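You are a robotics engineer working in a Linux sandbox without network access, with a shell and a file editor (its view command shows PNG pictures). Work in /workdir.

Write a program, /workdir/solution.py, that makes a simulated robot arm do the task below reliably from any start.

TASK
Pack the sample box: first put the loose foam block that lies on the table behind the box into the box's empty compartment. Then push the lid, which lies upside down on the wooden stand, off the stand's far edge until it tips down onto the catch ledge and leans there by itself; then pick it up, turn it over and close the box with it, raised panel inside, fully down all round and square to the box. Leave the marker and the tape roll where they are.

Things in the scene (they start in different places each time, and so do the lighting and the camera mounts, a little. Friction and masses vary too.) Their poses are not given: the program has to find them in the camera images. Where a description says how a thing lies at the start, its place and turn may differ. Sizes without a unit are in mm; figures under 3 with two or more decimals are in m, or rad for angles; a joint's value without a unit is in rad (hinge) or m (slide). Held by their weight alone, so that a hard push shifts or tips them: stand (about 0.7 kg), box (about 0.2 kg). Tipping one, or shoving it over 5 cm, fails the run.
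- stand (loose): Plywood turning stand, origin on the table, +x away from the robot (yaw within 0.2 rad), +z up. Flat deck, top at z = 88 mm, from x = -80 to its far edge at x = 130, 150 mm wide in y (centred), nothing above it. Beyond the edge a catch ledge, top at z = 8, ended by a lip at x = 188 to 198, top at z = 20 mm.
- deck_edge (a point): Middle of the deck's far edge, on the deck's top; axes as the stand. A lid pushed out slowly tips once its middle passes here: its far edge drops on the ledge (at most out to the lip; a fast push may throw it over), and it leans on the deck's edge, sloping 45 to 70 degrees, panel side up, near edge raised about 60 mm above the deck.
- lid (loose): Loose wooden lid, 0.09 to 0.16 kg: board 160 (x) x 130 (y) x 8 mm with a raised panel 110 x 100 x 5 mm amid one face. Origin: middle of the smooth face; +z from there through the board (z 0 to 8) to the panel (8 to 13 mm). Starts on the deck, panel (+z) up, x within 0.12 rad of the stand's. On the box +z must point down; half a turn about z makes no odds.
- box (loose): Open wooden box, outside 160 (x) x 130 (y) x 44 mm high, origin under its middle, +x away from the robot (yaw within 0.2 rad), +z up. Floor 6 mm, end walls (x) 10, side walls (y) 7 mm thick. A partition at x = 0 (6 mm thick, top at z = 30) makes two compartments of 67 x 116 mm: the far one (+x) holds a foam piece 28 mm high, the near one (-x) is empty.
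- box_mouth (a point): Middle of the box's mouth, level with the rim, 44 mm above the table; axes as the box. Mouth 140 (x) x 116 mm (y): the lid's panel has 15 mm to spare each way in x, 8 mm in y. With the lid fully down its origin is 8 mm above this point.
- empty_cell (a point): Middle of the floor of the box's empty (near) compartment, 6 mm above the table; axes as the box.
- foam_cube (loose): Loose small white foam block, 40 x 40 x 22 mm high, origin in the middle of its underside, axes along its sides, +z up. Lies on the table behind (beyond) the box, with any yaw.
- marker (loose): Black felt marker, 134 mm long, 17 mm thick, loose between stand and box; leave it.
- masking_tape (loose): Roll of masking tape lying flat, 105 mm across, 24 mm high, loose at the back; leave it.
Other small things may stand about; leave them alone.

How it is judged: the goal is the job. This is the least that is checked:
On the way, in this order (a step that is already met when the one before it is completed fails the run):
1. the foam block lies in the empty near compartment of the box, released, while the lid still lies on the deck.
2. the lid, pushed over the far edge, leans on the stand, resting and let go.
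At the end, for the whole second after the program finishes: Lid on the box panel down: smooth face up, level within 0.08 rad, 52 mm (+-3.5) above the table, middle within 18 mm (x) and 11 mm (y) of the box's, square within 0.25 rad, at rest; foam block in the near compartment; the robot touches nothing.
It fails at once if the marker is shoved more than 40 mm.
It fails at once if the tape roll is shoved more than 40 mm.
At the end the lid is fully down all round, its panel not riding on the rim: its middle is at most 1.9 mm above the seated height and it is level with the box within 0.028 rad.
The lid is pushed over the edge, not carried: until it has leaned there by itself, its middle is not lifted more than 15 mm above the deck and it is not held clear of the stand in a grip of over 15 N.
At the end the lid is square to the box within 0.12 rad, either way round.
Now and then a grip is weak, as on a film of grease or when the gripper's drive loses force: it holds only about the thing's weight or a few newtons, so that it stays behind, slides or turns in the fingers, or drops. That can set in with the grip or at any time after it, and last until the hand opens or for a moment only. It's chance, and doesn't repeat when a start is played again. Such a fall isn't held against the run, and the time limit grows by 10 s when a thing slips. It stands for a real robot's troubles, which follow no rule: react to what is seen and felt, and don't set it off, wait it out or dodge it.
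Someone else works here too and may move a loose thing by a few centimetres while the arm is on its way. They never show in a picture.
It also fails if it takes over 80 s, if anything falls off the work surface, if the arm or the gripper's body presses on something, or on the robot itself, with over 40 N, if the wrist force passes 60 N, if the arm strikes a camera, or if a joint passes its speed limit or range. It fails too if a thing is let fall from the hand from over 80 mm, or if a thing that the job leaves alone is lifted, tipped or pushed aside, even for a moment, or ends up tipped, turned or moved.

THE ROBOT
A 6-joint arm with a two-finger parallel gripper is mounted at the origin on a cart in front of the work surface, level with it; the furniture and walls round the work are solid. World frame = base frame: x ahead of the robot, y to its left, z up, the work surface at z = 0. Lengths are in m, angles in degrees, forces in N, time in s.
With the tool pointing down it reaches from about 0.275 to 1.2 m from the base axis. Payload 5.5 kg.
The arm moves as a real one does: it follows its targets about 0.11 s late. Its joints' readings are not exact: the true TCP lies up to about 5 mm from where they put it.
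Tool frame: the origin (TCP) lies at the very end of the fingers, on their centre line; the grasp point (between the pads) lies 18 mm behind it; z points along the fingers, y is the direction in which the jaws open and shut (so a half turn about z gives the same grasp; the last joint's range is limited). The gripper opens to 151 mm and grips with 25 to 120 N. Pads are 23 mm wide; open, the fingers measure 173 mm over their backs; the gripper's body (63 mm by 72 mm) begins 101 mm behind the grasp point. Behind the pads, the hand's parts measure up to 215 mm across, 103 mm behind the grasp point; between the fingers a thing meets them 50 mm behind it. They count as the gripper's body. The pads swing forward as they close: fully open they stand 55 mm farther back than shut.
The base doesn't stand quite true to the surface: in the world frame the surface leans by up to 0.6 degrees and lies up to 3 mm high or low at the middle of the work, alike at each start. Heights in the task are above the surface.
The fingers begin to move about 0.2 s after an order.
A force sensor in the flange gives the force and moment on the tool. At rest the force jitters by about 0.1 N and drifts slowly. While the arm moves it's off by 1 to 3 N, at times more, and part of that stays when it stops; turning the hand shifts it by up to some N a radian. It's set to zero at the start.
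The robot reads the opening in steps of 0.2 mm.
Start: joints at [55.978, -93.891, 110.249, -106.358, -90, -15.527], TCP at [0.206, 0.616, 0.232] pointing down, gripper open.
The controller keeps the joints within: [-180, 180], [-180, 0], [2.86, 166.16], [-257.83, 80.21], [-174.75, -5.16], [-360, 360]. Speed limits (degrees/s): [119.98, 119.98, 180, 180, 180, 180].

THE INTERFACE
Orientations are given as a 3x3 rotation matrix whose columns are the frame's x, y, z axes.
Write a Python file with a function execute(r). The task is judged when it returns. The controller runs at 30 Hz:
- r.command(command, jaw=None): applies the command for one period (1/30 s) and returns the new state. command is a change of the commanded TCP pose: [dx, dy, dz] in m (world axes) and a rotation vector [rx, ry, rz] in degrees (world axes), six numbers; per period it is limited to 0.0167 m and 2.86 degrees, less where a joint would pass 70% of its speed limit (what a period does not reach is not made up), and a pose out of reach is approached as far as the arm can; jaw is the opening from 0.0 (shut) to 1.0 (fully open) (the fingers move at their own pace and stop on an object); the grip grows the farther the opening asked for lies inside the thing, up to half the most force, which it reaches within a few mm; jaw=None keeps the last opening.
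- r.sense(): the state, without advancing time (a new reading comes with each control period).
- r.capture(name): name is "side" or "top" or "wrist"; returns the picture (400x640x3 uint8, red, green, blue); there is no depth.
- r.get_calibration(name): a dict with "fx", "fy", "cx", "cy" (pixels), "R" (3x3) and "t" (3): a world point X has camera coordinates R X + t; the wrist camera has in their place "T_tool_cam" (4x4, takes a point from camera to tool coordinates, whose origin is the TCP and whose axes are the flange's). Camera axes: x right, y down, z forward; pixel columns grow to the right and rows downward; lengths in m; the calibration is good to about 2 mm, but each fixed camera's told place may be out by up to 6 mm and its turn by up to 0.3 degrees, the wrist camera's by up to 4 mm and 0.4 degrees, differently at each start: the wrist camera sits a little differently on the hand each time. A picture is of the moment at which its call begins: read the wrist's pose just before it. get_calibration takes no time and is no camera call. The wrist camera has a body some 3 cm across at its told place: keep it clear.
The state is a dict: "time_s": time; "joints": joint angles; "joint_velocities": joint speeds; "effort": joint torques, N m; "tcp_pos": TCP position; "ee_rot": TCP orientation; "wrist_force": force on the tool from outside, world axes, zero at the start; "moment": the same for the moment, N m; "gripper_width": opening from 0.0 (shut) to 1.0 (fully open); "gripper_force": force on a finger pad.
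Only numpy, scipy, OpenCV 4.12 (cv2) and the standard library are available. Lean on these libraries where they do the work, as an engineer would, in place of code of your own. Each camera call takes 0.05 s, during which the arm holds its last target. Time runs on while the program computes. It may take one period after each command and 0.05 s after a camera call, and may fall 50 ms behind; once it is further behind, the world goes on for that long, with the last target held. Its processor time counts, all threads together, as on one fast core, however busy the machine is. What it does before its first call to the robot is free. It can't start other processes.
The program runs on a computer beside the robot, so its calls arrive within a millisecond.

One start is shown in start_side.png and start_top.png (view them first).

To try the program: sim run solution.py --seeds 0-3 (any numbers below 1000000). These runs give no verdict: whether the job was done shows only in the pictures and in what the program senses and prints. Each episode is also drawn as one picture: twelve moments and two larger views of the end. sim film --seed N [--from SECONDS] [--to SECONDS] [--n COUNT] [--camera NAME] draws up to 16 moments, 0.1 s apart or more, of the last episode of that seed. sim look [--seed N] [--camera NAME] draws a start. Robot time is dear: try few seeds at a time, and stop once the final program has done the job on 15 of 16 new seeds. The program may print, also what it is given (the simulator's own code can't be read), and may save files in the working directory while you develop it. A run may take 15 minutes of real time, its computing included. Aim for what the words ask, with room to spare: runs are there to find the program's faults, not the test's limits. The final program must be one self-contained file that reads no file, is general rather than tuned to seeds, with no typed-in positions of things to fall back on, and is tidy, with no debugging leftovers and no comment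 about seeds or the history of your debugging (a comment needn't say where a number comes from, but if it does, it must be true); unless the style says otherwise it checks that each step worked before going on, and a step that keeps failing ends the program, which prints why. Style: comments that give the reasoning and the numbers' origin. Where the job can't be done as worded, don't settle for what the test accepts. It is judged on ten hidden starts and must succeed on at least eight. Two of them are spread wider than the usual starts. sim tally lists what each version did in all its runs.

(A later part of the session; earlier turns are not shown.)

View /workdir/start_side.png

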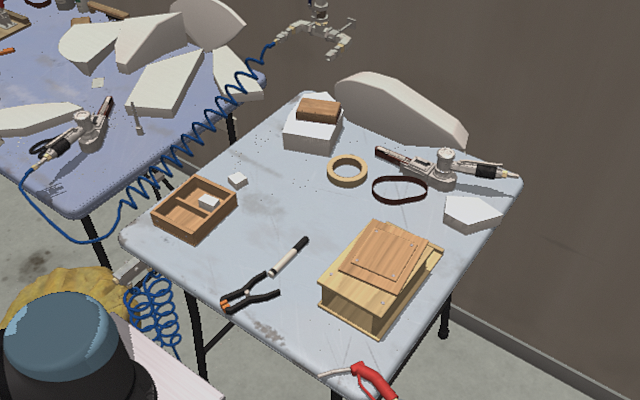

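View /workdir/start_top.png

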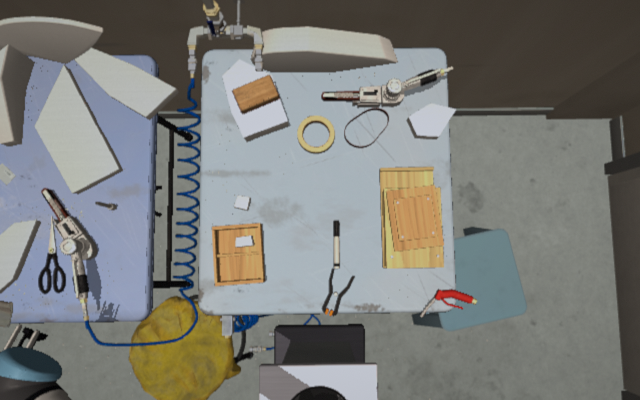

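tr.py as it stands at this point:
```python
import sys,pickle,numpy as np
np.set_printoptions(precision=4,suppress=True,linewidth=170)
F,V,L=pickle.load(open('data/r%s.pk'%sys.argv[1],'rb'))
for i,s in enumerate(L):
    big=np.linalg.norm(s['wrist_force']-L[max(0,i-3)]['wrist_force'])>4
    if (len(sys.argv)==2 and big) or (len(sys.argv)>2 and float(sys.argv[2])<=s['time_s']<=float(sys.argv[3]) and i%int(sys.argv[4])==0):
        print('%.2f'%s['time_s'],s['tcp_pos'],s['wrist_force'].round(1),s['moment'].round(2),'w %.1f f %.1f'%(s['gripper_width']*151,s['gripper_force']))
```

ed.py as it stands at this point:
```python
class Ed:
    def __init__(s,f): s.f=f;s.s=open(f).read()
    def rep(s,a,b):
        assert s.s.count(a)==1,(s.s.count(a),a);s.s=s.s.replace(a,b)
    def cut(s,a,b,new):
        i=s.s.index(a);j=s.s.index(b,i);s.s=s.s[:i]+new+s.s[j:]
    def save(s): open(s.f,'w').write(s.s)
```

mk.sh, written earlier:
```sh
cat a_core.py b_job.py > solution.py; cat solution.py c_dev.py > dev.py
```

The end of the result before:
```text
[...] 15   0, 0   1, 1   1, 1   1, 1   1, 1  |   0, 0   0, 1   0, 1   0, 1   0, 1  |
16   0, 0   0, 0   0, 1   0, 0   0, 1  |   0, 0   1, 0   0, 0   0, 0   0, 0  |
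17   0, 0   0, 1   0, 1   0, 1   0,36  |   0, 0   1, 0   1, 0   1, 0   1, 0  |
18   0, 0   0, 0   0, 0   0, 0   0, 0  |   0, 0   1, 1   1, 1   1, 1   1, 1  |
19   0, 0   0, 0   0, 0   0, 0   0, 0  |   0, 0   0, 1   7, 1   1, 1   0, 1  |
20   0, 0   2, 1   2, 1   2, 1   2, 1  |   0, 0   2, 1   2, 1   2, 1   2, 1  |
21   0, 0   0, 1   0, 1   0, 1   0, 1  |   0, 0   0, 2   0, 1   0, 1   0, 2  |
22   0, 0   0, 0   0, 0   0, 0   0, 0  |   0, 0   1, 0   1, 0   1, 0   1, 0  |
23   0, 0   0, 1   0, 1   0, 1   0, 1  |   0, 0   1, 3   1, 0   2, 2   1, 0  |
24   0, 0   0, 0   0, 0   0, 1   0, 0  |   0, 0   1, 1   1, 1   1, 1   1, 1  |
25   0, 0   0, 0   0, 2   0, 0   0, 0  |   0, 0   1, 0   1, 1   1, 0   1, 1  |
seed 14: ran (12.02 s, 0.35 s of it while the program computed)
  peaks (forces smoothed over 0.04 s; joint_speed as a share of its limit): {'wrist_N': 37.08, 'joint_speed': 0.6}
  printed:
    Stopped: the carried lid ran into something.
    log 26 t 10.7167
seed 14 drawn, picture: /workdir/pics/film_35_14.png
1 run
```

```bash
cd /workdir; sed -i 's/,.012,20)/,.035,20)/' up.py; cat dev.py up.py > f_u.py; sim run f_u.py --seeds 14; python3 tr.py 27 | head -30; awk 'length>110' solution.py | wc -l; sed -n '/^# -* job/,$p' solution.py
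```

```text
seed 14: ran (63.84 s, 2.41 s of it while the program computed)
  peaks (forces smoothed over 0.04 s; joint_speed as a share of its limit): {'wrist_N': 10.44, 'joint_speed': 0.6}
  printed:
    10.6 s: the lid is not where it should be; looking for it
    12.4 s: return_to_deck
    24.9 s: push_lid
    34.0 s: turn_lid
    41.4 s: turn_lid
    52.1 s: close_box
    The box is packed and closed.
    log 27 t 62.4833
seed 14 drawn, picture: /workdir/pics/film_36_14.png
1 run
8.16 [ 0.5166 -0.2278  0.0613] [-1.1  2.5  5.6] [0.84 0.94 0.09] w 127.5 f 95.0
8.26 [ 0.5166 -0.2278  0.0614] [ 0.9  1.  -1.2] [-0.02  0.04  0.03] w 127.5 f 99.0
18.74 [ 0.6309 -0.0103 -0.013 ] [-1.3  1.8  4.1] [ 0.69  0.82 -0.11] w 127.5 f 96.0
19.91 [ 0.6302 -0.0109  0.0513] [2.5 2.  0.2] [ 0.58 -0.12  0.03] w 129.5 f 22.3
28.65 [ 0.4497 -0.2425  0.0794] [-1.2  2.3  6.5] [ 0.47  0.87 -0.05] w 80.1 f 2.9
28.68 [ 0.4497 -0.2426  0.0794] [-3.8  5.1 11.7] [ 1.24  1.74 -0.14] w 80.1 f 5.8
28.72 [ 0.4497 -0.2426  0.0794] [-2.7  4.9  8.7] [ 1.29  1.44 -0.1 ] w 80.1 f 4.3
28.75 [ 0.4497 -0.2425  0.0796] [1.  0.6 0.2] [-0.    0.05  0.02] w 80.1 f 0.1
28.78 [ 0.4497 -0.2426  0.0797] [1.  0.6 0.1] [-0.01  0.05  0.02] w 80.1 f 0.0
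28.82 [ 0.4497 -0.2426  0.0798] [1.1 0.4 0. ] [-0.02  0.05  0.03] w 80.1 f 0.0
50.15 [ 0.5069 -0.2492  0.0829] [-0.1  0.3  3.5] [-1.12 -1.36  0.  ] w 128.4 f 103.7
50.18 [ 0.5069 -0.2492  0.0829] [0.1 0.2 5.9] [-0.62 -1.04  0.04] w 128.4 f 104.7
50.28 [ 0.5069 -0.2492  0.0832] [-0.3  0.9 -0. ] [-2.03 -1.9   0.01] w 128.4 f 101.8
50.32 [ 0.5069 -0.2492  0.0833] [-0.1  0.8 -0.5] [-2.18 -2.   -0.01] w 128.4 f 101.5
52.63 [ 0.4963 -0.2387  0.1236] [1.6 2.3 0.1] [-0.04  0.03 -0.  ] w 150.9 f 0.0
5
# ----------------------------------------------------------------------------------- job

TRIES = 4
TRAVEL_Z = 0.20         # fingertips clear the leaning lid, whose top is at about 0.16
LID_OPENING = 0.147     # on the way to the lid: 8 mm to spare on each side
LID_RELEASE = 0.140
HOSE_ROOM = 0.045       # the coil's 23 mm radius in the pictures, the cameras' error and a margin
SEAT = pose(z=RIM_Z + BOARD, pitch=180)     # the lid on the box, in the box's frame
# The lid is laid on the deck askew, which brings the wrist out to the right instead of
# towards the back wall.
TURN_YAW = -55
# Where the pads take the leaning lid: 24 mm from its top, so that they clear the deck and
# the lid clears the fingers' links.
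PINCH = pose(-0.056, 0, 0.001)


def block_grip(lean):
    """Tool in the foam block's frame, leaning about the jaws' axis, 4 mm clear of the table."""
    height = 0.004 + PAD_HALF * abs(np.sin(np.radians(lean)))
    return pose(z=height, pitch=180 + lean) @ pose(z=setback(FOAM_WIDTH))


def leaning_pose(slope):
    """The lid in the stand's frame, its foot on the ledge and its back on the deck's edge."""
    foot_x = DECK_EDGE + (DECK_Z - LEDGE_Z) / np.tan(np.radians(slope))
    return pose(foot_x, 0, LEDGE_Z, pitch=slope) @ pose(x=-LID_HALF)


def edge_grip(angle):
    """Tool in the lid's frame, coming from the smooth side at this angle to the board."""
    return PINCH @ pose(pitch=90 - angle) @ pose(z=0.011 + setback(LID_WIDTH))


def grip_angle(lid):
    """The widest angle to the leaning lid, up to 27 degrees, that the joints allow."""
    for angle in range(27, 4, -1):
        grip = lid @ edge_grip(angle)
        # Under 25 degrees of slope the wrist camera, which hangs below, comes near the deck.
        if tilt(grip) > 115 and reachable(grip, 3) and reachable(grip @ pose(z=-0.05), 3):
            return angle
    raise Failure("the leaning lid is out of reach")


def face_grip(panel_up, x=0.0):
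    """Tool in the frame of the lying lid, the fingertips 7 mm down the board's 8 mm sides."""
    face = pose(x, 0, BOARD, pitch=180) if panel_up else pose(x)
    return face @ pose(z=0.007 + setback(LID_WIDTH))


def facing(lid, yaw):
    """Of the lid's two equal poses half a turn apart, the one heading nearer this yaw."""
    return lid if abs(wrap(heading(lid) - yaw, 360)) <= 90 else lid @ pose(yaw=180)


class Job:
    def __init__(self, r):
        self.robot = Robot(r)
        self.robot.calibrate_mount()
        top, side = self.robot.look("top"), self.robot.look("side")
        self.stand, self.box = rough_layout(top)
        self.hose = KDTree(find_hose([top, side]))
        self.side_fix = None
        self.first_look = None      # the view and pose of the box before the block was touched
        self.overshoot = 0.005      # how far the lid's middle is pushed past the edge
        self.has_leaned = False
        self.may_lean = True        # whether a lost lid can be leaning on the stand

    @property
    def furniture(self):
        return [(STAND, self.stand), (BOX, self.box)]

    def run(self):
        self.pack_foam()
        lid = self.survey_stand()
        tried = []
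        while step := self.next_step(lid):
            if tried.count(step) == TRIES:
                raise Failure(f"the step '{step.__name__}' has failed {TRIES} times")
            tried.append(step)
            print(f"{self.robot.state['time_s']:.1f} s: {step.__name__}")
            lid = step(facing(lid, heading(self.stand)))
            if lid is None:
                lid = self.find_lid()
        print("The box is packed and closed.")

    def next_step(self, lid):
        """The step that the lid's pose calls for; None once it is seated.

        Each step returns the lid's pose as seen afterwards, or None if it has lost the lid.
        """
        off = inv(self.box @ SEAT) @ facing(lid, heading(self.box))
        # With the panel on the rim the lid would be 8 mm aside and 2 degrees or more aslant.
        if np.all(np.abs(off[:3, 3]) < (0.008, 0.005, 0.005)) and abs(heading(off)) < 3 and tilt(off) < 1.5:
            return None
        if tilt(lid) > 130:
            return self.close_box
        on_stand = inv(self.stand) @ facing(lid, heading(self.stand))
        x, y, z = on_stand[:3, 3]
        if abs(heading(on_stand)) < 25 and abs(y) < 0.06:
            if 40 < tilt(lid) < 85 and abs(x - DECK_EDGE) < 0.04 and on_stand[0, 2] > 0:
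                self.has_leaned = True
                return self.turn_lid
            if tilt(lid) < 10 and z > DECK_Z - 0.015:
                return self.push_lid
        if self.has_leaned and tilt(lid) < 50:
            return self.return_to_deck
        raise Failure("the lid lies where it can be neither pushed nor gripped")

    # ---- shared moves and looks

    def go(self, *waypoints, **how):
        if not self.robot.move(*waypoints, **how):
            raise Failure("the empty hand ran into something")

    def hose_room(self, tool, width, opening, rise=0.16):
        """Room to spare between hose and hand, at this pose and on the way straight up from it."""
        points = apply(tool, hand_points(width, opening))
        swept = points + corners([0], [0], np.arange(0, rise + 0.001, 0.02))[:, None]
        return self.hose.query(swept, distance_upper_bound=0.1)[0].min() - HOSE_ROOM

    def travel(self, T):
        """Take the hand, opening it, over everything on the table to T."""
        here = self.robot.target
        high = above(here, max(0, TRAVEL_Z - here[2, 3]))
        if self.hose_room(here, OPEN, OPEN) < 0:
            self.go(high)
        self.go(high, T, opening=OPEN)
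        self.robot.open(OPEN)

    def side_view(self):
        """A side picture, its camera shifted to agree with the wrist camera about the box."""
        view = self.robot.look("side")
        if self.side_fix is None:
            fit = locate(BOX, [view], [self.box], 0.02, 0, [(STAND, self.stand)],
                         (0.01, 0.01, 0.003, 0.1, 0.1, 0.2))
            self.side_fix = self.box @ inv(fit.pose)
        view.camera = self.side_fix @ view.camera
        return view

    def hover(self, model, thing, hand, others=(), turn=12, freedom=FLAT, opening=OPEN):
        """Go to hand(thing) and look, until the thing is where it was expected; None if lost."""
        for _ in range(TRIES):
            self.go(hand(thing), opening=opening)
            fit = track(model, [self.robot.look()], thing, others, turn, freedom)
            if fit.score < SURE - 0.1:
                return None
            moved, thing = distance(thing, fit.pose), fit.pose
            if moved < 0.007:
                break
        return thing

    def update_stand(self, views, others=()):
        fit = track(STAND, views, self.stand, others)
        if fit.score > SURE + 0.05:
            self.stand = fit.pose

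    def update_box(self, views, others=()):
        fit = track(BOX, views, self.box, others)
        if fit.score > SURE + 0.05:
            self.box = fit.pose

    def box_has_moved(self, lid):
        """Check the box with the side camera, for when the lid hides it from the wrist's."""
        views, others = [self.side_view()], [(LID, lid), (STAND, self.stand)]
        fit = track(BOX, views, self.box, others, freedom=(0.02, 0.02, 0.0002, 0.01, 0.01, 10))
        # This camera is good to about 3 mm: below that the wrist camera's pose is kept.
        apart = distance(fit.pose, self.box) > 0.004 or norm(turn_between(fit.pose, self.box)) > 2
        moved = apart and fit.score > max(SURE, rate(BOX, self.box, views, others).score + 0.05)
        if moved:
            self.box = fit.pose
        return moved

    # ---- the foam block

    def pack_foam(self):
        robot = self.robot
        for attempt in range(TRIES + 1):
            foam = self.find_foam(self.survey_box())
            x, y, z = (inv(self.box) @ foam)[:3, 3]
            if abs(x - CELL_X) < 0.02 and abs(y) < 0.045 and z < FLOOR_Z + 0.006 and tilt(foam) < 10:
                return
            if attempt == TRIES:
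                raise Failure("the foam block does not get into its compartment")
            print(f"{robot.state['time_s']:.1f} s: pack_foam")
            # A block that fell into the box lies at a doubtful height among other things.
            doubt = 0.025 if abs(x) < 0.1 and abs(y) < 0.085 else 0.004
            if self.pick_foam(foam, doubt):
                self.place_foam(doubt)
            robot.open(max(robot.width, FOAM_WIDTH + 0.016))
            self.go(above(robot.target, 0.05), ramp=0.3)

    def survey_box(self):
        self.travel(hand_down(*apply(self.box, [0.03, 0, 0.24]), heading(self.box)))
        self.robot.calibrate_mount()
        view = self.robot.look()
        fit = locate(BOX, [view], [self.box], MOVED, 18)
        if fit.score < SURE + 0.05:
            raise Failure("the box is not to be seen")
        self.box = fit.pose
        return [view, self.side_view()]

    def find_foam(self, views):
        def search(views, guesses, reach, turn=45):
            return locate(FOAM, views, [self.box @ g for g in guesses], reach, turn, self.furniture, keep=8)

        if self.first_look is None:
            self.first_look = views[0], self.box
            fit = search(views, [pose(0.18)], (0.09, 0.13))
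        else:
            fit = search(views[:1], [pose(CELL_X, 0, FLOOR_Z)], (0.015, 0.04))
            if fit.score > SURE:
                return fit.pose
            fit = best([fit, search(views, [pose(0.08)], (0.19, 0.15))])
            if fit.score < SURE + 0.15:
                x, y = self.new_pale_spot(views[0])
                fallen = [resting(FOAM, x, y, floor, pitch=pitch)
                          for floor, pitch in product(np.linspace(FLOOR_Z, RIM_Z, 6), (0, 20, 40, 65, 90))]
                fit = best([fit, search(views, fallen, 0.016, 180)])
        if fit.score < SURE - 0.1:
            raise Failure("the foam block is not to be seen")
        return fit.pose

    def new_pale_spot(self, view):
        """Where in the box there is foam that was not there at first; else the other piece."""
        grid = corners(steps(0.076, 0.002), steps(0.06, 0.002), [0.034])
        first_view, first_box = self.first_look
        pale = view.warmth_at(apply(self.box, grid)) < WOOD
        new = pale & (first_view.warmth_at(apply(first_box, grid)) > NOT_FOAM)
        spot = grid[new if new.sum() > 60 else pale]    # 60 points: a fifth of the block
        return np.median(spot[:, :2], axis=0) if len(spot) else (0, 0)

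    def foam_grip(self, foam):
        """Tool pose and opening for the block that keep clear of the box's walls and the hose."""
        x, y, z = apply(foam, [0, 0, FOAM_HEIGHT / 2])
        now = heading(self.robot.target)
        turn = wrap(heading(foam) - now, 90)
        yaws = [wrap(now + angle, 180) if abs(now + angle) > 100 else now + angle
                for angle in (turn, turn - np.copysign(90, turn))]
        options = [(pose(x, y, z - FOAM_HEIGHT / 2, angle) @ block_grip(lean), opening)
                   for opening, lean, angle in product((0.06, 0.05), (0, 20, -20), yaws)]
        if tilt(foam) > 15:     # only the faces that stand upright will do
            options = [(T, opening) for T, opening in options if abs(T[:3, 1] @ foam[:3, 1]) > 0.7]
        walls = np.array([clearance(apply(T, hand_points(FOAM_WIDTH, opening)), self.furniture)
                          for T, opening in options])
        hose = np.array([self.hose_room(T, FOAM_WIDTH, opening) for T, opening in options])
        fits = walls > -0.0015      # the hand's outline is drawn 2 mm too large
        if not fits.any():
            raise Failure("there is no room for the fingers beside the foam block")
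        return options[np.argmax(fits + np.minimum(walls, 0.003) + np.minimum(hose, 0))]

    def pick_foam(self, foam, doubt):
        robot = self.robot
        grip, _ = self.foam_grip(foam)
        if self.hose_room(grip, OPEN, OPEN) < 0.05:     # turn and close the hand above the hose
            self.go(above(grip, TRAVEL_Z), opening=0.06)
            robot.open(0.06)
        foam = self.hover(FOAM, foam, lambda T: self.foam_grip(T)[0] @ pose(z=-0.06),
                          self.furniture, 45, opening=0.06)
        if foam is None:
            return False
        grip, opening = self.foam_grip(foam)
        if norm(turn_between(robot.target, grip)) > 10:
            self.go(grip @ pose(z=-0.06))
        return robot.grip(grip, FOAM_WIDTH, opening, doubt)

    def place_foam(self, doubt):
        robot = self.robot
        grip = block_grip(np.degrees(np.arcsin(robot.target[2, 0])))
        cell = pose(CELL_X, 0, FLOOR_Z) @ grip
        path = [above(robot.target, 0.075 - robot.target[2, 3])]
        x, y = (inv(self.box) @ robot.target)[:2, 3]
        if x > 0.08 or abs(y) > 0.065:
            # Round the side of the box: the far compartment is too full to get the block out
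            # of.  The side away from the table's edge is taken if the stand leaves room.
            hand = hand_points(FOAM_WIDTH, FOAM_WIDTH)
            inward = np.sign(y) if x < 0.08 else np.sign(self.stand[1, 3] - self.box[1, 3])
            for side in (inward, -inward):
                detour = [self.box @ pose(along, side * 0.105, 0.068) @ grip for along in (min(x, 0.12), CELL_X)]
< truncated lines 308-347 >
...t should be; looking for it")
        robot.open(max(robot.width, LID_RELEASE))
        fits = []
        for back in (0.05, -0.05, 0.13):
            self.travel(hand_down(np.clip(x - back, 0.36, 0.66), y, 0.3, 0))
            views = [robot.look(), self.side_view()]
            self.update_stand(views)
            self.update_box(views)
            fits.append(self.search_lid(views))
            if fits[-1].score > SURE + 0.17:
                break
        # The bare deck's own edges and grain can score a little over 0.5.
        if best(fits).score < SURE + 0.1:
            raise Failure("the lid is not to be found")
        return best(fits).pose

    def search_lid(self, views):
        def search(place, floor, reach, slopes=()):
            turns = [{}] + [{axis: sign * slope} for axis in ("pitch", "roll")
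                            for sign in (-1, 1) for slope in slopes]
            guesses = [resting(LID, *place[:2], floor + 0.002, **turn) for turn in turns]
            freedom = FREE if slopes else FLAT
            found = locate(LID, views[:1], guesses, reach, 90, self.furniture, freedom, keep=12).pose
            # The outline is the same either way up; the side picture settles height and slope.
            faces = found, found @ pose(z=BOARD + 0.003, pitch=180)
            return best(locate(LID, views, [above(T, dz) for dz in steps(0.008 * bool(slopes), 0.008)],
                               0.004, 2, self.furniture, freedom) for T in faces)

        deck, rim = apply(self.stand, [0.025, 0, DECK_Z]), apply(self.box, [0, 0, RIM_Z])
        fits = [search(deck, deck[2], (0.1, 0.07))]
        if self.may_lean:
            # From above its outline runs along the stand's, which flatters it.
            leaning = self.fit_leaning(views)
            fits.append(Fit(leaning.pose, leaning.score - 0.05))
        if wrong_colour(LID, self.box @ SEAT, views[0], ()) < 0.08:     # foam is covered
            fits.append(search(rim, rim[2] - 0.004, 0.06, [6]))
        strays = [p for p in stray_wood(views[0], self.furniture) if norm(p[:2] - self.robot.tool[:2, 3]) < 0.3]
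        fits += [search(place, self.box[2, 3], 0.05, (8, 18, 30, 42)) for place in strays]

        def weigh(fit):
            """Distrust the coarse side picture alone; favour a fit that explains stray wood."""
            if rate(LID, fit.pose, views[:1], self.furniture).score < SURE:
                return Fit(fit.pose, 0.0)
            explains = strays and not views[0].unhidden(np.array(strays), [(LID, fit.pose)]).all()
            return Fit(fit.pose, fit.score + 0.1 * bool(explains))

        return best(map(weigh, fits))

    def see_held(self, expected):
        """The gripped lid in the tool frame, even if it has slid or turned; None if not seen."""
        view = self.robot.look()
        # In this frame the jaws' axis is z, so slipping is a shift in x, y and a yaw.
        jaws = pose(roll=90) @ pose(z=0.011 + setback(LID_WIDTH))
        view.camera = jaws @ self.robot.mount
        freedom = (0.005, 0.005, 0.001, 0.5, 0.5, 4)
        fit = locate(LID, [view], [jaws @ expected], 0.002, 0, freedom=freedom, keep=2)
        turned = [pose(yaw=angle) @ jaws @ expected for angle in steps(100, 2.5)]
        slipped = locate(LID, [view], turned, 0.02, 0, freedom=freedom)
        if slipped.score > fit.score + 0.08:
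            fit = slipped
        return inv(jaws) @ fit.pose if fit.score > SURE - 0.1 else None

    # ---- handling the lid

    def push_lid(self, lid):
        """Push the lid over the edge with both fingertips, which also squares it to the stand."""
        robot, opening = self.robot, 0.08
        lid = self.hover(LID, lid, lambda T: hand_down(*apply(T, [-0.02, 0, 0.03]), heading(self.stand)))
        if lid is None:
            return None
        self.update_stand([robot.look()], [(LID, lid)])
        rear = apply(inv(self.stand) @ lid, corners([-LID_HALF], (-0.055, 0.055), [0]))
        x, y = rear[:, 0].min() - 0.008, (inv(self.stand) @ lid)[1, 3]

        def fingers(x, y, z):
            """Tool pose that puts the fingertips' front edge here in the stand's frame."""
            return self.stand @ hand_down(x - PAD_HALF, y, z - setback(opening), 0)

        deck = (DECK_Z + rear[:, 2].mean()) / 2
        self.go(fingers(x, y, deck + 0.035), opening=opening, speed=0.2)
        robot.open(opening)
        # The board is only 8 mm thick, so the deck's height is felt if there is room behind it.
        if x > DECK_NEAR + 0.005:
            robot.touch_down(fingers(x, y, deck), 0.006)
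            deck = (inv(self.stand) @ robot.tool)[2, 3] + setback(opening)
        z, end = deck + 0.003, DECK_EDGE - LID_HALF + self.overshoot
        self.overshoot = min(self.overshoot + 0.004, 0.013)     # a repeated push goes farther
        self.go(fingers(x, y, z), ramp=0.15)
        # The last stretch is slow, so that the lid tips instead of being thrown.
        if robot.move(fingers(max(x, end - 0.014), y, z), speed=0.04, ramp=0.2, guard=8):
            robot.move(fingers(end, y, z), speed=0.015, ramp=0.1, guard=8)
        self.go(above(robot.target, 0.015) @ pose(x=0.02), speed=0.06, ramp=0.2)
        return self.face_leaning(self.stand @ pose(y=y) @ leaning_pose(60))

    def face_leaning(self, lid):
        """Line the open hand up behind the leaning lid and look at it; None if it is not there."""
        for _ in range(TRIES):
            self.go(lid @ edge_grip(grip_angle(lid)) @ pose(z=-0.05), speed=0.2, spin=60, opening=OPEN)
            view = self.robot.look()
            fit = track(STAND, [view, self.side_view()], self.stand, [(LID, lid), (BOX, self.box)])
            # The deck is seen at a glancing angle from here: only a clear shift is believed.
            if fit.score > SURE and distance(fit.pose, self.stand) > 0.006:
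                self.stand = fit.pose
            fit = self.fit_leaning([view])
            self.may_lean = fit.score > SURE
            if not self.may_lean:
                return None
            moved, lid = distance(lid @ PINCH, fit.pose @ PINCH), fit.pose
            if moved < 0.007:
                break
        return lid

    def turn_lid(self, lid):
        """Take the leaning lid, turn it over above the deck and lay it there, panel down."""
        robot = self.robot
        if distance(robot.tool, lid @ edge_grip(grip_angle(lid)) @ pose(z=-0.05)) > 0.015:
            lid = self.face_leaning(lid)
            if lid is None:
                return None
        held = inv(edge_grip(grip_angle(lid)))
        if not robot.grip(lid @ inv(held), LID_WIDTH, LID_OPENING):
            robot.open(OPEN)
            return self.face_leaning(lid)

        def hand(x, y, z, yaw, pitch):
            """Tool pose that puts the lid's gripped point here in the stand's frame."""
            return self.stand @ pose(x, y, z, yaw, pitch) @ inv(held @ PINCH)

        # At this height a lid that swings down in the fingers still clears the deck by 12 mm.
        high = DECK_Z + LID_HALF - PINCH[0, 3] + 0.012
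        turned = robot.move(above(robot.target, 0.03), hand(0.12, 0, high, 0, 75), hand(0.06, 0, high, -10, 105),
                            hand(0.02, 0, high, -30, 150), speed=0.2, spin=70, firm=True)
        lifted = (robot.tool @ held)[2, 3] - lid[2, 3]
        if lifted < (0.075 if robot.lost_grip else 0.03):
            # The lid has stayed behind, or need only be lowered again.
            if not robot.lost_grip:
                robot.touch_down(lid @ inv(held), max(lifted, 0.005))
            robot.open(OPEN)
            self.go(robot.target @ pose(z=-0.05))
            return self.face_leaning(lid)
        if robot.lost_grip:
            return None
        held = self.see_held(held)
        if held is None or tilt(robot.tool @ held) < 135 or not turned:
            return self.lean_again(held)
        # The hand draws away as it sinks, so that a sagging lid is laid down and not jammed.
        if not robot.move(hand(0.065, -0.03, high - 0.025, -45, 160), hand(0.07, -0.046, DECK_Z + 0.06, TURN_YAW, 168),
                          speed=0.15, guard=8) and robot.lost_grip:
            return None
        seen = self.see_held(held)
        held = held if seen is None or tilt(robot.tool @ seen) < 160 else seen
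        # The hand stays 22 degrees or more above level, to keep its body off the deck.
        T = pose(0.035, 0, 0, TURN_YAW, min(178, 248 - tilt(held))) @ inv(held)
        tips = corners((-PAD_HALF, PAD_HALF), [0], [-setback(LID_WIDTH)])
        lowest = apply(T, np.vstack([apply(held, LID.points), tips]))[:, 2].min()
        robot.touch_down(self.stand @ above(T, DECK_Z - lowest))
        robot.open(OPEN)
        self.may_lean = False
        x, y = (inv(self.stand) @ robot.tool @ held)[:2, 3]
        lid = self.stand @ pose(x, y, DECK_Z + LID_THICK, TURN_YAW, 180)
        self.go(above(robot.target, 0.03), above(lid, 0.08))
        fit = track(LID, [robot.look()], lid)
        return fit.pose if fit.score > SURE else None

    def lean_again(self, held):
        """Put a lid that has turned in the fingers back against the stand, to grip it afresh."""
        robot = self.robot
        print(f"{robot.state['time_s']:.1f} s: the grip on the lid has slipped; leaning it again")
        over_ledge = self.stand @ pose(DECK_EDGE + 0.035, 0, 0.26, pitch=90) @ inv(PINCH) @ edge_grip(25)
        robot.move(above(robot.target, 0.02), over_ledge, speed=0.15, spin=60)
        if not robot.lost_grip:
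            held = self.see_held(inv(edge_grip(25)) if held is None else held)
        if robot.lost_grip:
            return None
        if held is None:
            raise Failure("the lid in the hand is not to be seen")
        lean = leaning_pose(61)
        path = [above(lean, 0.1)]
        if abs(tilt(robot.tool @ held) - 90) < 20:
            # It may hang loose: stand its foot on the ledge first, then tip it back.
            foot = apply(lean, [LID_HALF, 0, 0])
            upright = self.stand @ pose(*foot, pitch=90) @ pose(x=-LID_HALF) @ inv(held)
            robot.move(above(upright, 0.09), speed=0.15)
            robot.touch_down(upright, 0.012)
            foot = apply(inv(self.stand) @ robot.target @ held, [LID_HALF, 0, 0])
            path = [pose(*foot, pitch=pitch) @ pose(x=-LID_HALF) for pitch in (80, 72, 64)]
        else:
            path.append(pose(0.002, 0, 0.005) @ lean)
        robot.move(*[self.stand @ T @ inv(held) for T in path], speed=0.08, spin=40, guard=6)
        lost = robot.lost_grip
        robot.open(OPEN)
        if lost:
            return None
        self.go(robot.target @ pose(z=-0.06))
        return self.face_leaning(self.stand @ lean)

    def pick_flat(self, lid, goal):
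        """Lift the lying lid by a grip from above that also suits the goal.

        Returns the lid's pose in the tool frame, or None if it could not be lifted.
        """
        robot = self.robot
        panel_up, level = tilt(lid) < 90, abs(lid[2, 2]) > 0.999
        hand = hand_points(LID_WIDTH, LID_OPENING)
        for _ in range(2):
            lid = self.hover(LID, lid, lambda T: T @ face_grip(panel_up) @ pose(z=-max(0.03, 0.13 - T[2, 3])),
                             freedom=FLAT if level else (0.02, 0.02, 0.004, 2, 2, 10))
            if lid is None:
                return None
            # The grip is as near the lid's middle as the surroundings at both ends allow.
            grips = [face_grip(panel_up, x) for x in sorted(steps(0.06, 0.015), key=abs)]
            walls = np.array([clearance(apply(lid @ grip, hand), self.furniture) for grip in grips])
            hose = np.array([min(self.hose_room(T @ grip, LID_WIDTH, LID_RELEASE, 0.02) for T in (lid, goal))
                             for grip in grips])
            fits = walls > -0.008       # a finger may touch down a little early
            if not fits.any():
                raise Failure("there is no room for the fingers beside the lid")
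            grip = grips[np.argmax(fits + np.minimum(walls, -0.002) + np.minimum(hose, 0))]
            on_deck = level and lid[2, 3] > DECK_Z - 0.01
            if robot.grip(lid @ grip, LID_WIDTH, LID_OPENING, 0.004 if on_deck else 0.012):
                # A short lift shows whether the grip holds while the lid can still be put back.
                start = robot.target
                if robot.move(above(start, 0.015), speed=0.08, ramp=0.3, firm=True):
                    return inv(grip)
                if not robot.lost_grip:
                    robot.move(start, speed=0.009, ramp=0.1, guard=2.5)
            robot.open(LID_OPENING)
        return None

    def carry(self, held, lid):
        """Lift the lid above the deck's height and bring it to this pose; False if it drops."""
        robot = self.robot
        here, there, start = robot.target, lid @ inv(held), robot.target @ held
        height = DECK_Z + 0.035 + LID_HALF * np.sin(np.radians(tilt(start)))
        arrived = robot.move(above(here, max(0, height - start[2, 3])),
                             above(there, max(0, height - lid[2, 3])), there, speed=0.3)
        if not (arrived or robot.lost_grip):
            raise Failure("the carried lid ran into something")
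        return arrived

    def return_to_deck(self, lid):
        """Lay a lid that has fallen panel up on the deck again, ready to be pushed."""
        goal = self.stand @ pose(0.09, 0, DECK_Z)
        held = self.pick_flat(lid, goal)
        if held is None or not self.carry(held, above(goal, 0.03)):
            return None
        self.robot.touch_down(goal @ inv(held), 0.008)
        self.robot.open(OPEN)
        self.overshoot = 0.005
        return self.hover(LID, goal, lambda T: above(T @ face_grip(True), 0.06))

    def close_box(self, lid):
        robot = self.robot
        held = self.pick_flat(lid, self.box @ SEAT)
        if held is None or not self.carry(held, above(self.box @ SEAT, 0.035)):
            return None
        for _ in range(TRIES):
            seen = self.see_held(held)
            held = held if seen is None else seen
            if not self.box_has_moved(robot.tool @ held):
                break
            if not robot.move(above(self.box @ SEAT, 0.035) @ inv(held), speed=0.15):
                return None
        seat = self.box @ SEAT @ inv(held)
        robot.touch_down(seat, 0.008 if self.hose_room(seat, LID_WIDTH, LID_WIDTH) > -0.015 else 0.025)
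        robot.open(LID_RELEASE)
        # The camera goes over the lid's middle, where no wall of the box shows beside its edges.
        self.go(above(robot.target, 0.05), self.box @ pose(0.02, 0, 0.13, pitch=188))
        fit = track(LID, [robot.look()], self.box @ SEAT, freedom=(0.02, 0.02, 0.004, 1, 1, 10))
        self.box_has_moved(fit.pose)
        return fit.pose if fit.score > SURE + 0.1 else None


def execute(r):
    try:
        Job(r).run()
    except Failure as reason:
        print(f"Stopped: {reason}.")
```

```bash
cd /workdir; python3 - <<'E'
from ed import Ed
e=Ed('b_job.py')
e.rep('return inv(jaws) @ fit.pose if fit.score > SURE - 0.1 else None','return inv(jaws) @ fit.pose if fit.score > SURE else None')
e.rep('''        if held is None:
            raise Failure("the lid in the hand is not to be seen")
''','''        doubt = 0.012
        if held is None:    # felt but not seen: take it to hang straight down, perhaps slid
            hanging = pose(*apply(robot.tool @ inv(edge_grip(25)), PINCH[:3, 3]), heading(self.stand), 90)
            held, doubt = inv(robot.tool) @ hanging @ inv(PINCH), 0.03
''')
e.rep('touch_down(upright, 0.012)','touch_down(upright, doubt)')
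e.rep('''        print("The box is packed and closed.")
''','''        off = self.off_seat(lid)
        print(f"The box is packed and closed: the lid is {1000 * off[0, 3]:.1f} mm (x), "
              f"{1000 * off[1, 3]:.1f} mm (y) and {heading(off):.1f} degrees off its seat.")

    def off_seat(self, lid):
        return inv(self.box @ SEAT) @ facing(lid, heading(self.box))
''')
e.rep('''        off = inv(self.box @ SEAT) @ facing(lid, heading(self.box))
''','''        off = self.off_seat(lid)
''')
e.rep('''0.068) @ grip for along in''','''0.068) @ grip
                          for along in''')
e.rep('''self.furniture) if norm(p[:2]''','''self.furniture)
                  if norm(p[:2]''')
e.cut('        turned = robot.move(above(robot.target, 0.03)','        lifted =','''        path = [above(robot.target, 0.03), hand(0.12, 0, high, 0, 75),
                hand(0.06, 0, high, -10, 105), hand(0.02, 0, high, -30, 150)]
        turned = robot.move(*path, speed=0.2, spin=70, firm=True)
''')
e.cut('        if not robot.move(hand(0.065','            return None','''        path = [hand(0.065, -0.03, high - 0.025, -45, 160), hand(0.07, -0.046, DECK_Z + 0.06, TURN_YAW, 168)]
        robot.move(*path, speed=0.15, guard=8)
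        if robot.lost_grip:
''')
e.rep('''        # At this height a lid that swings''','''        # The lid's middle stays over the stand, so that it lands there if it drops.
        # At this height a lid that swings''')
e.rep('LID_RELEASE = 0.140\n','LID_RELEASE = 0.140     # no wider than needed, as the hose may be near\n')
e.rep('self.side_fix = None\n','self.side_fix = None        # correction of the side camera\'s told place\n')
e.rep('''    def pack_foam(self):
''','''    def pack_foam(self):
        """Carry the block to the near compartment until it is seen lying flat in there."""
''')
e.rep('''    def find_foam(self, views):
''','''    def find_foam(self, views):
        """Look behind the box at first; later in the compartment, then wherever it may fall."""
''')
e.rep('''    def search_lid(self, views):
''','''    def search_lid(self, views):
        """Best fit among the ways a lid can rest: on the deck, leaning, on the box or beside it."""
''')
e.rep('''    def close_box(self, lid):
''','''    def close_box(self, lid):
        """Set the lid, which lies panel down, on the box."""
''')
e.rep('''class Job:
''','''class Job:
    """The steps of the task and what is known of the scene."""

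''')
e.save()
E
sh mk.sh; awk 'length>110' solution.py; wc -l solution.py; sim run solution.py --seeds 1000-1007 | grep -v printed
```

```text
            scores -= np.minimum(2 * np.mean(warmth < NOT_WOOD if model.wooden else warmth > NOT_FOAM, 1), 0.2)
1321 solution.py
seed 1000: ran (48.87 s, 0.88 s of it while the program computed)
  peaks (forces smoothed over 0.04 s; joint_speed as a share of its limit): {'wrist_N': 17.75, 'joint_speed': 0.61}
    3.3 s: pack_foam
    16.4 s: push_lid
    26.9 s: turn_lid
    37.5 s: close_box
    The box is packed and closed: the lid is 0.4 mm (x), -0.5 mm (y) and -0.1 degrees off its seat.
seed 1001: ran (48.82 s, 0.83 s of it while the program computed)
  peaks (forces smoothed over 0.04 s; joint_speed as a share of its limit): {'wrist_N': 15.07, 'joint_speed': 0.57}
    3.3 s: pack_foam
    16.7 s: push_lid
    27.3 s: turn_lid
    37.9 s: close_box
    The box is packed and closed: the lid is -0.7 mm (x), -0.5 mm (y) and 0.3 degrees off its seat.
seed 1002: ran (47.3 s, 0.78 s of it while the program computed)
  peaks (forces smoothed over 0.04 s; joint_speed as a share of its limit): {'wrist_N': 15.01, 'joint_speed': 0.6}
    2.6 s: pack_foam
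    15.1 s: push_lid
    25.4 s: turn_lid
    36.3 s: close_box
    The box is packed and closed: the lid is -0.5 mm (x), -0.6 mm (y) and 0.0 degrees off its seat.
seed 1003: ran (47.55 s, 0.9 s of it while the program computed)
  peaks (forces smoothed over 0.04 s; joint_speed as a share of its limit): {'wrist_N': 20.7, 'joint_speed': 0.6}
    3.2 s: pack_foam
    15.8 s: push_lid
    26.0 s: turn_lid
    36.5 s: close_box
    The box is packed and closed: the lid is -0.6 mm (x), -0.4 mm (y) and -0.1 degrees off its seat.
seed 1004: ran (49.38 s, 0.92 s of it while the program computed)
  peaks (forces smoothed over 0.04 s; joint_speed as a share of its limit): {'wrist_N': 22.45, 'joint_speed': 0.6}
    3.2 s: pack_foam
    16.9 s: push_lid
    27.8 s: turn_lid
    38.2 s: close_box
    The box is packed and closed: the lid is -0.4 mm (x), -0.4 mm (y) and 0.1 degrees off its seat.
seed 1005: ran (68.86 s, 1.18 s of it while the program computed)
  peaks (forces smoothed over 0.04 s; joint_speed as a share of its limit): {'wrist_N': 22.68, 'joint_speed': 0.6}
    3.4 s: pack_foam
    15.7 s: push_lid
    27.0 s: turn_lid
    34.2 s: turn_lid
    38.4 s: the grip on the lid has slipped; leaning it again
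    46.9 s: turn_lid
    57.5 s: close_box
    The box is packed and closed: the lid is 0.6 mm (x), -0.5 mm (y) and -0.1 degrees off its seat.
seed 1006: ran (57.56 s, 1.04 s of it while the program computed)
  peaks (forces smoothed over 0.04 s; joint_speed as a share of its limit): {'wrist_N': 17.66, 'joint_speed': 0.6}
    2.6 s: pack_foam
    16.3 s: push_lid
    27.5 s: turn_lid
    35.3 s: turn_lid
    46.0 s: close_box
    The box is packed and closed: the lid is -0.1 mm (x), -0.5 mm (y) and -0.1 degrees off its seat.
seed 1007: ran (49.18 s, 0.79 s of it while the program computed)
  peaks (forces smoothed over 0.04 s; joint_speed as a share of its limit): {'wrist_N': 19.88, 'joint_speed': 0.6}
    2.5 s: pack_foam
    16.4 s: push_lid
    27.2 s: turn_lid
    38.0 s: close_box
    The box is packed and closed: the lid is -0.3 mm (x), -0.7 mm (y) and 0.0 degrees off its seat.
seed 1000 drawn, picture: /workdir/pics/film_44_1000.png
seed 1001 drawn, picture: /workdir/pics/film_44_1001.png
seed 1002 drawn, picture: /workdir/pics/film_44_1002.png
seed 1003 drawn, picture: /workdir/pics/film_44_1003.png
seed 1004 drawn, picture: /workdir/pics/film_44_1004.png
seed 1005 drawn, picture: /workdir/pics/film_44_1005.png
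seed 1006 drawn, picture: /workdir/pics/film_44_1006.png
seed 1007 drawn, picture: /workdir/pics/film_44_1007.png
8 run
```

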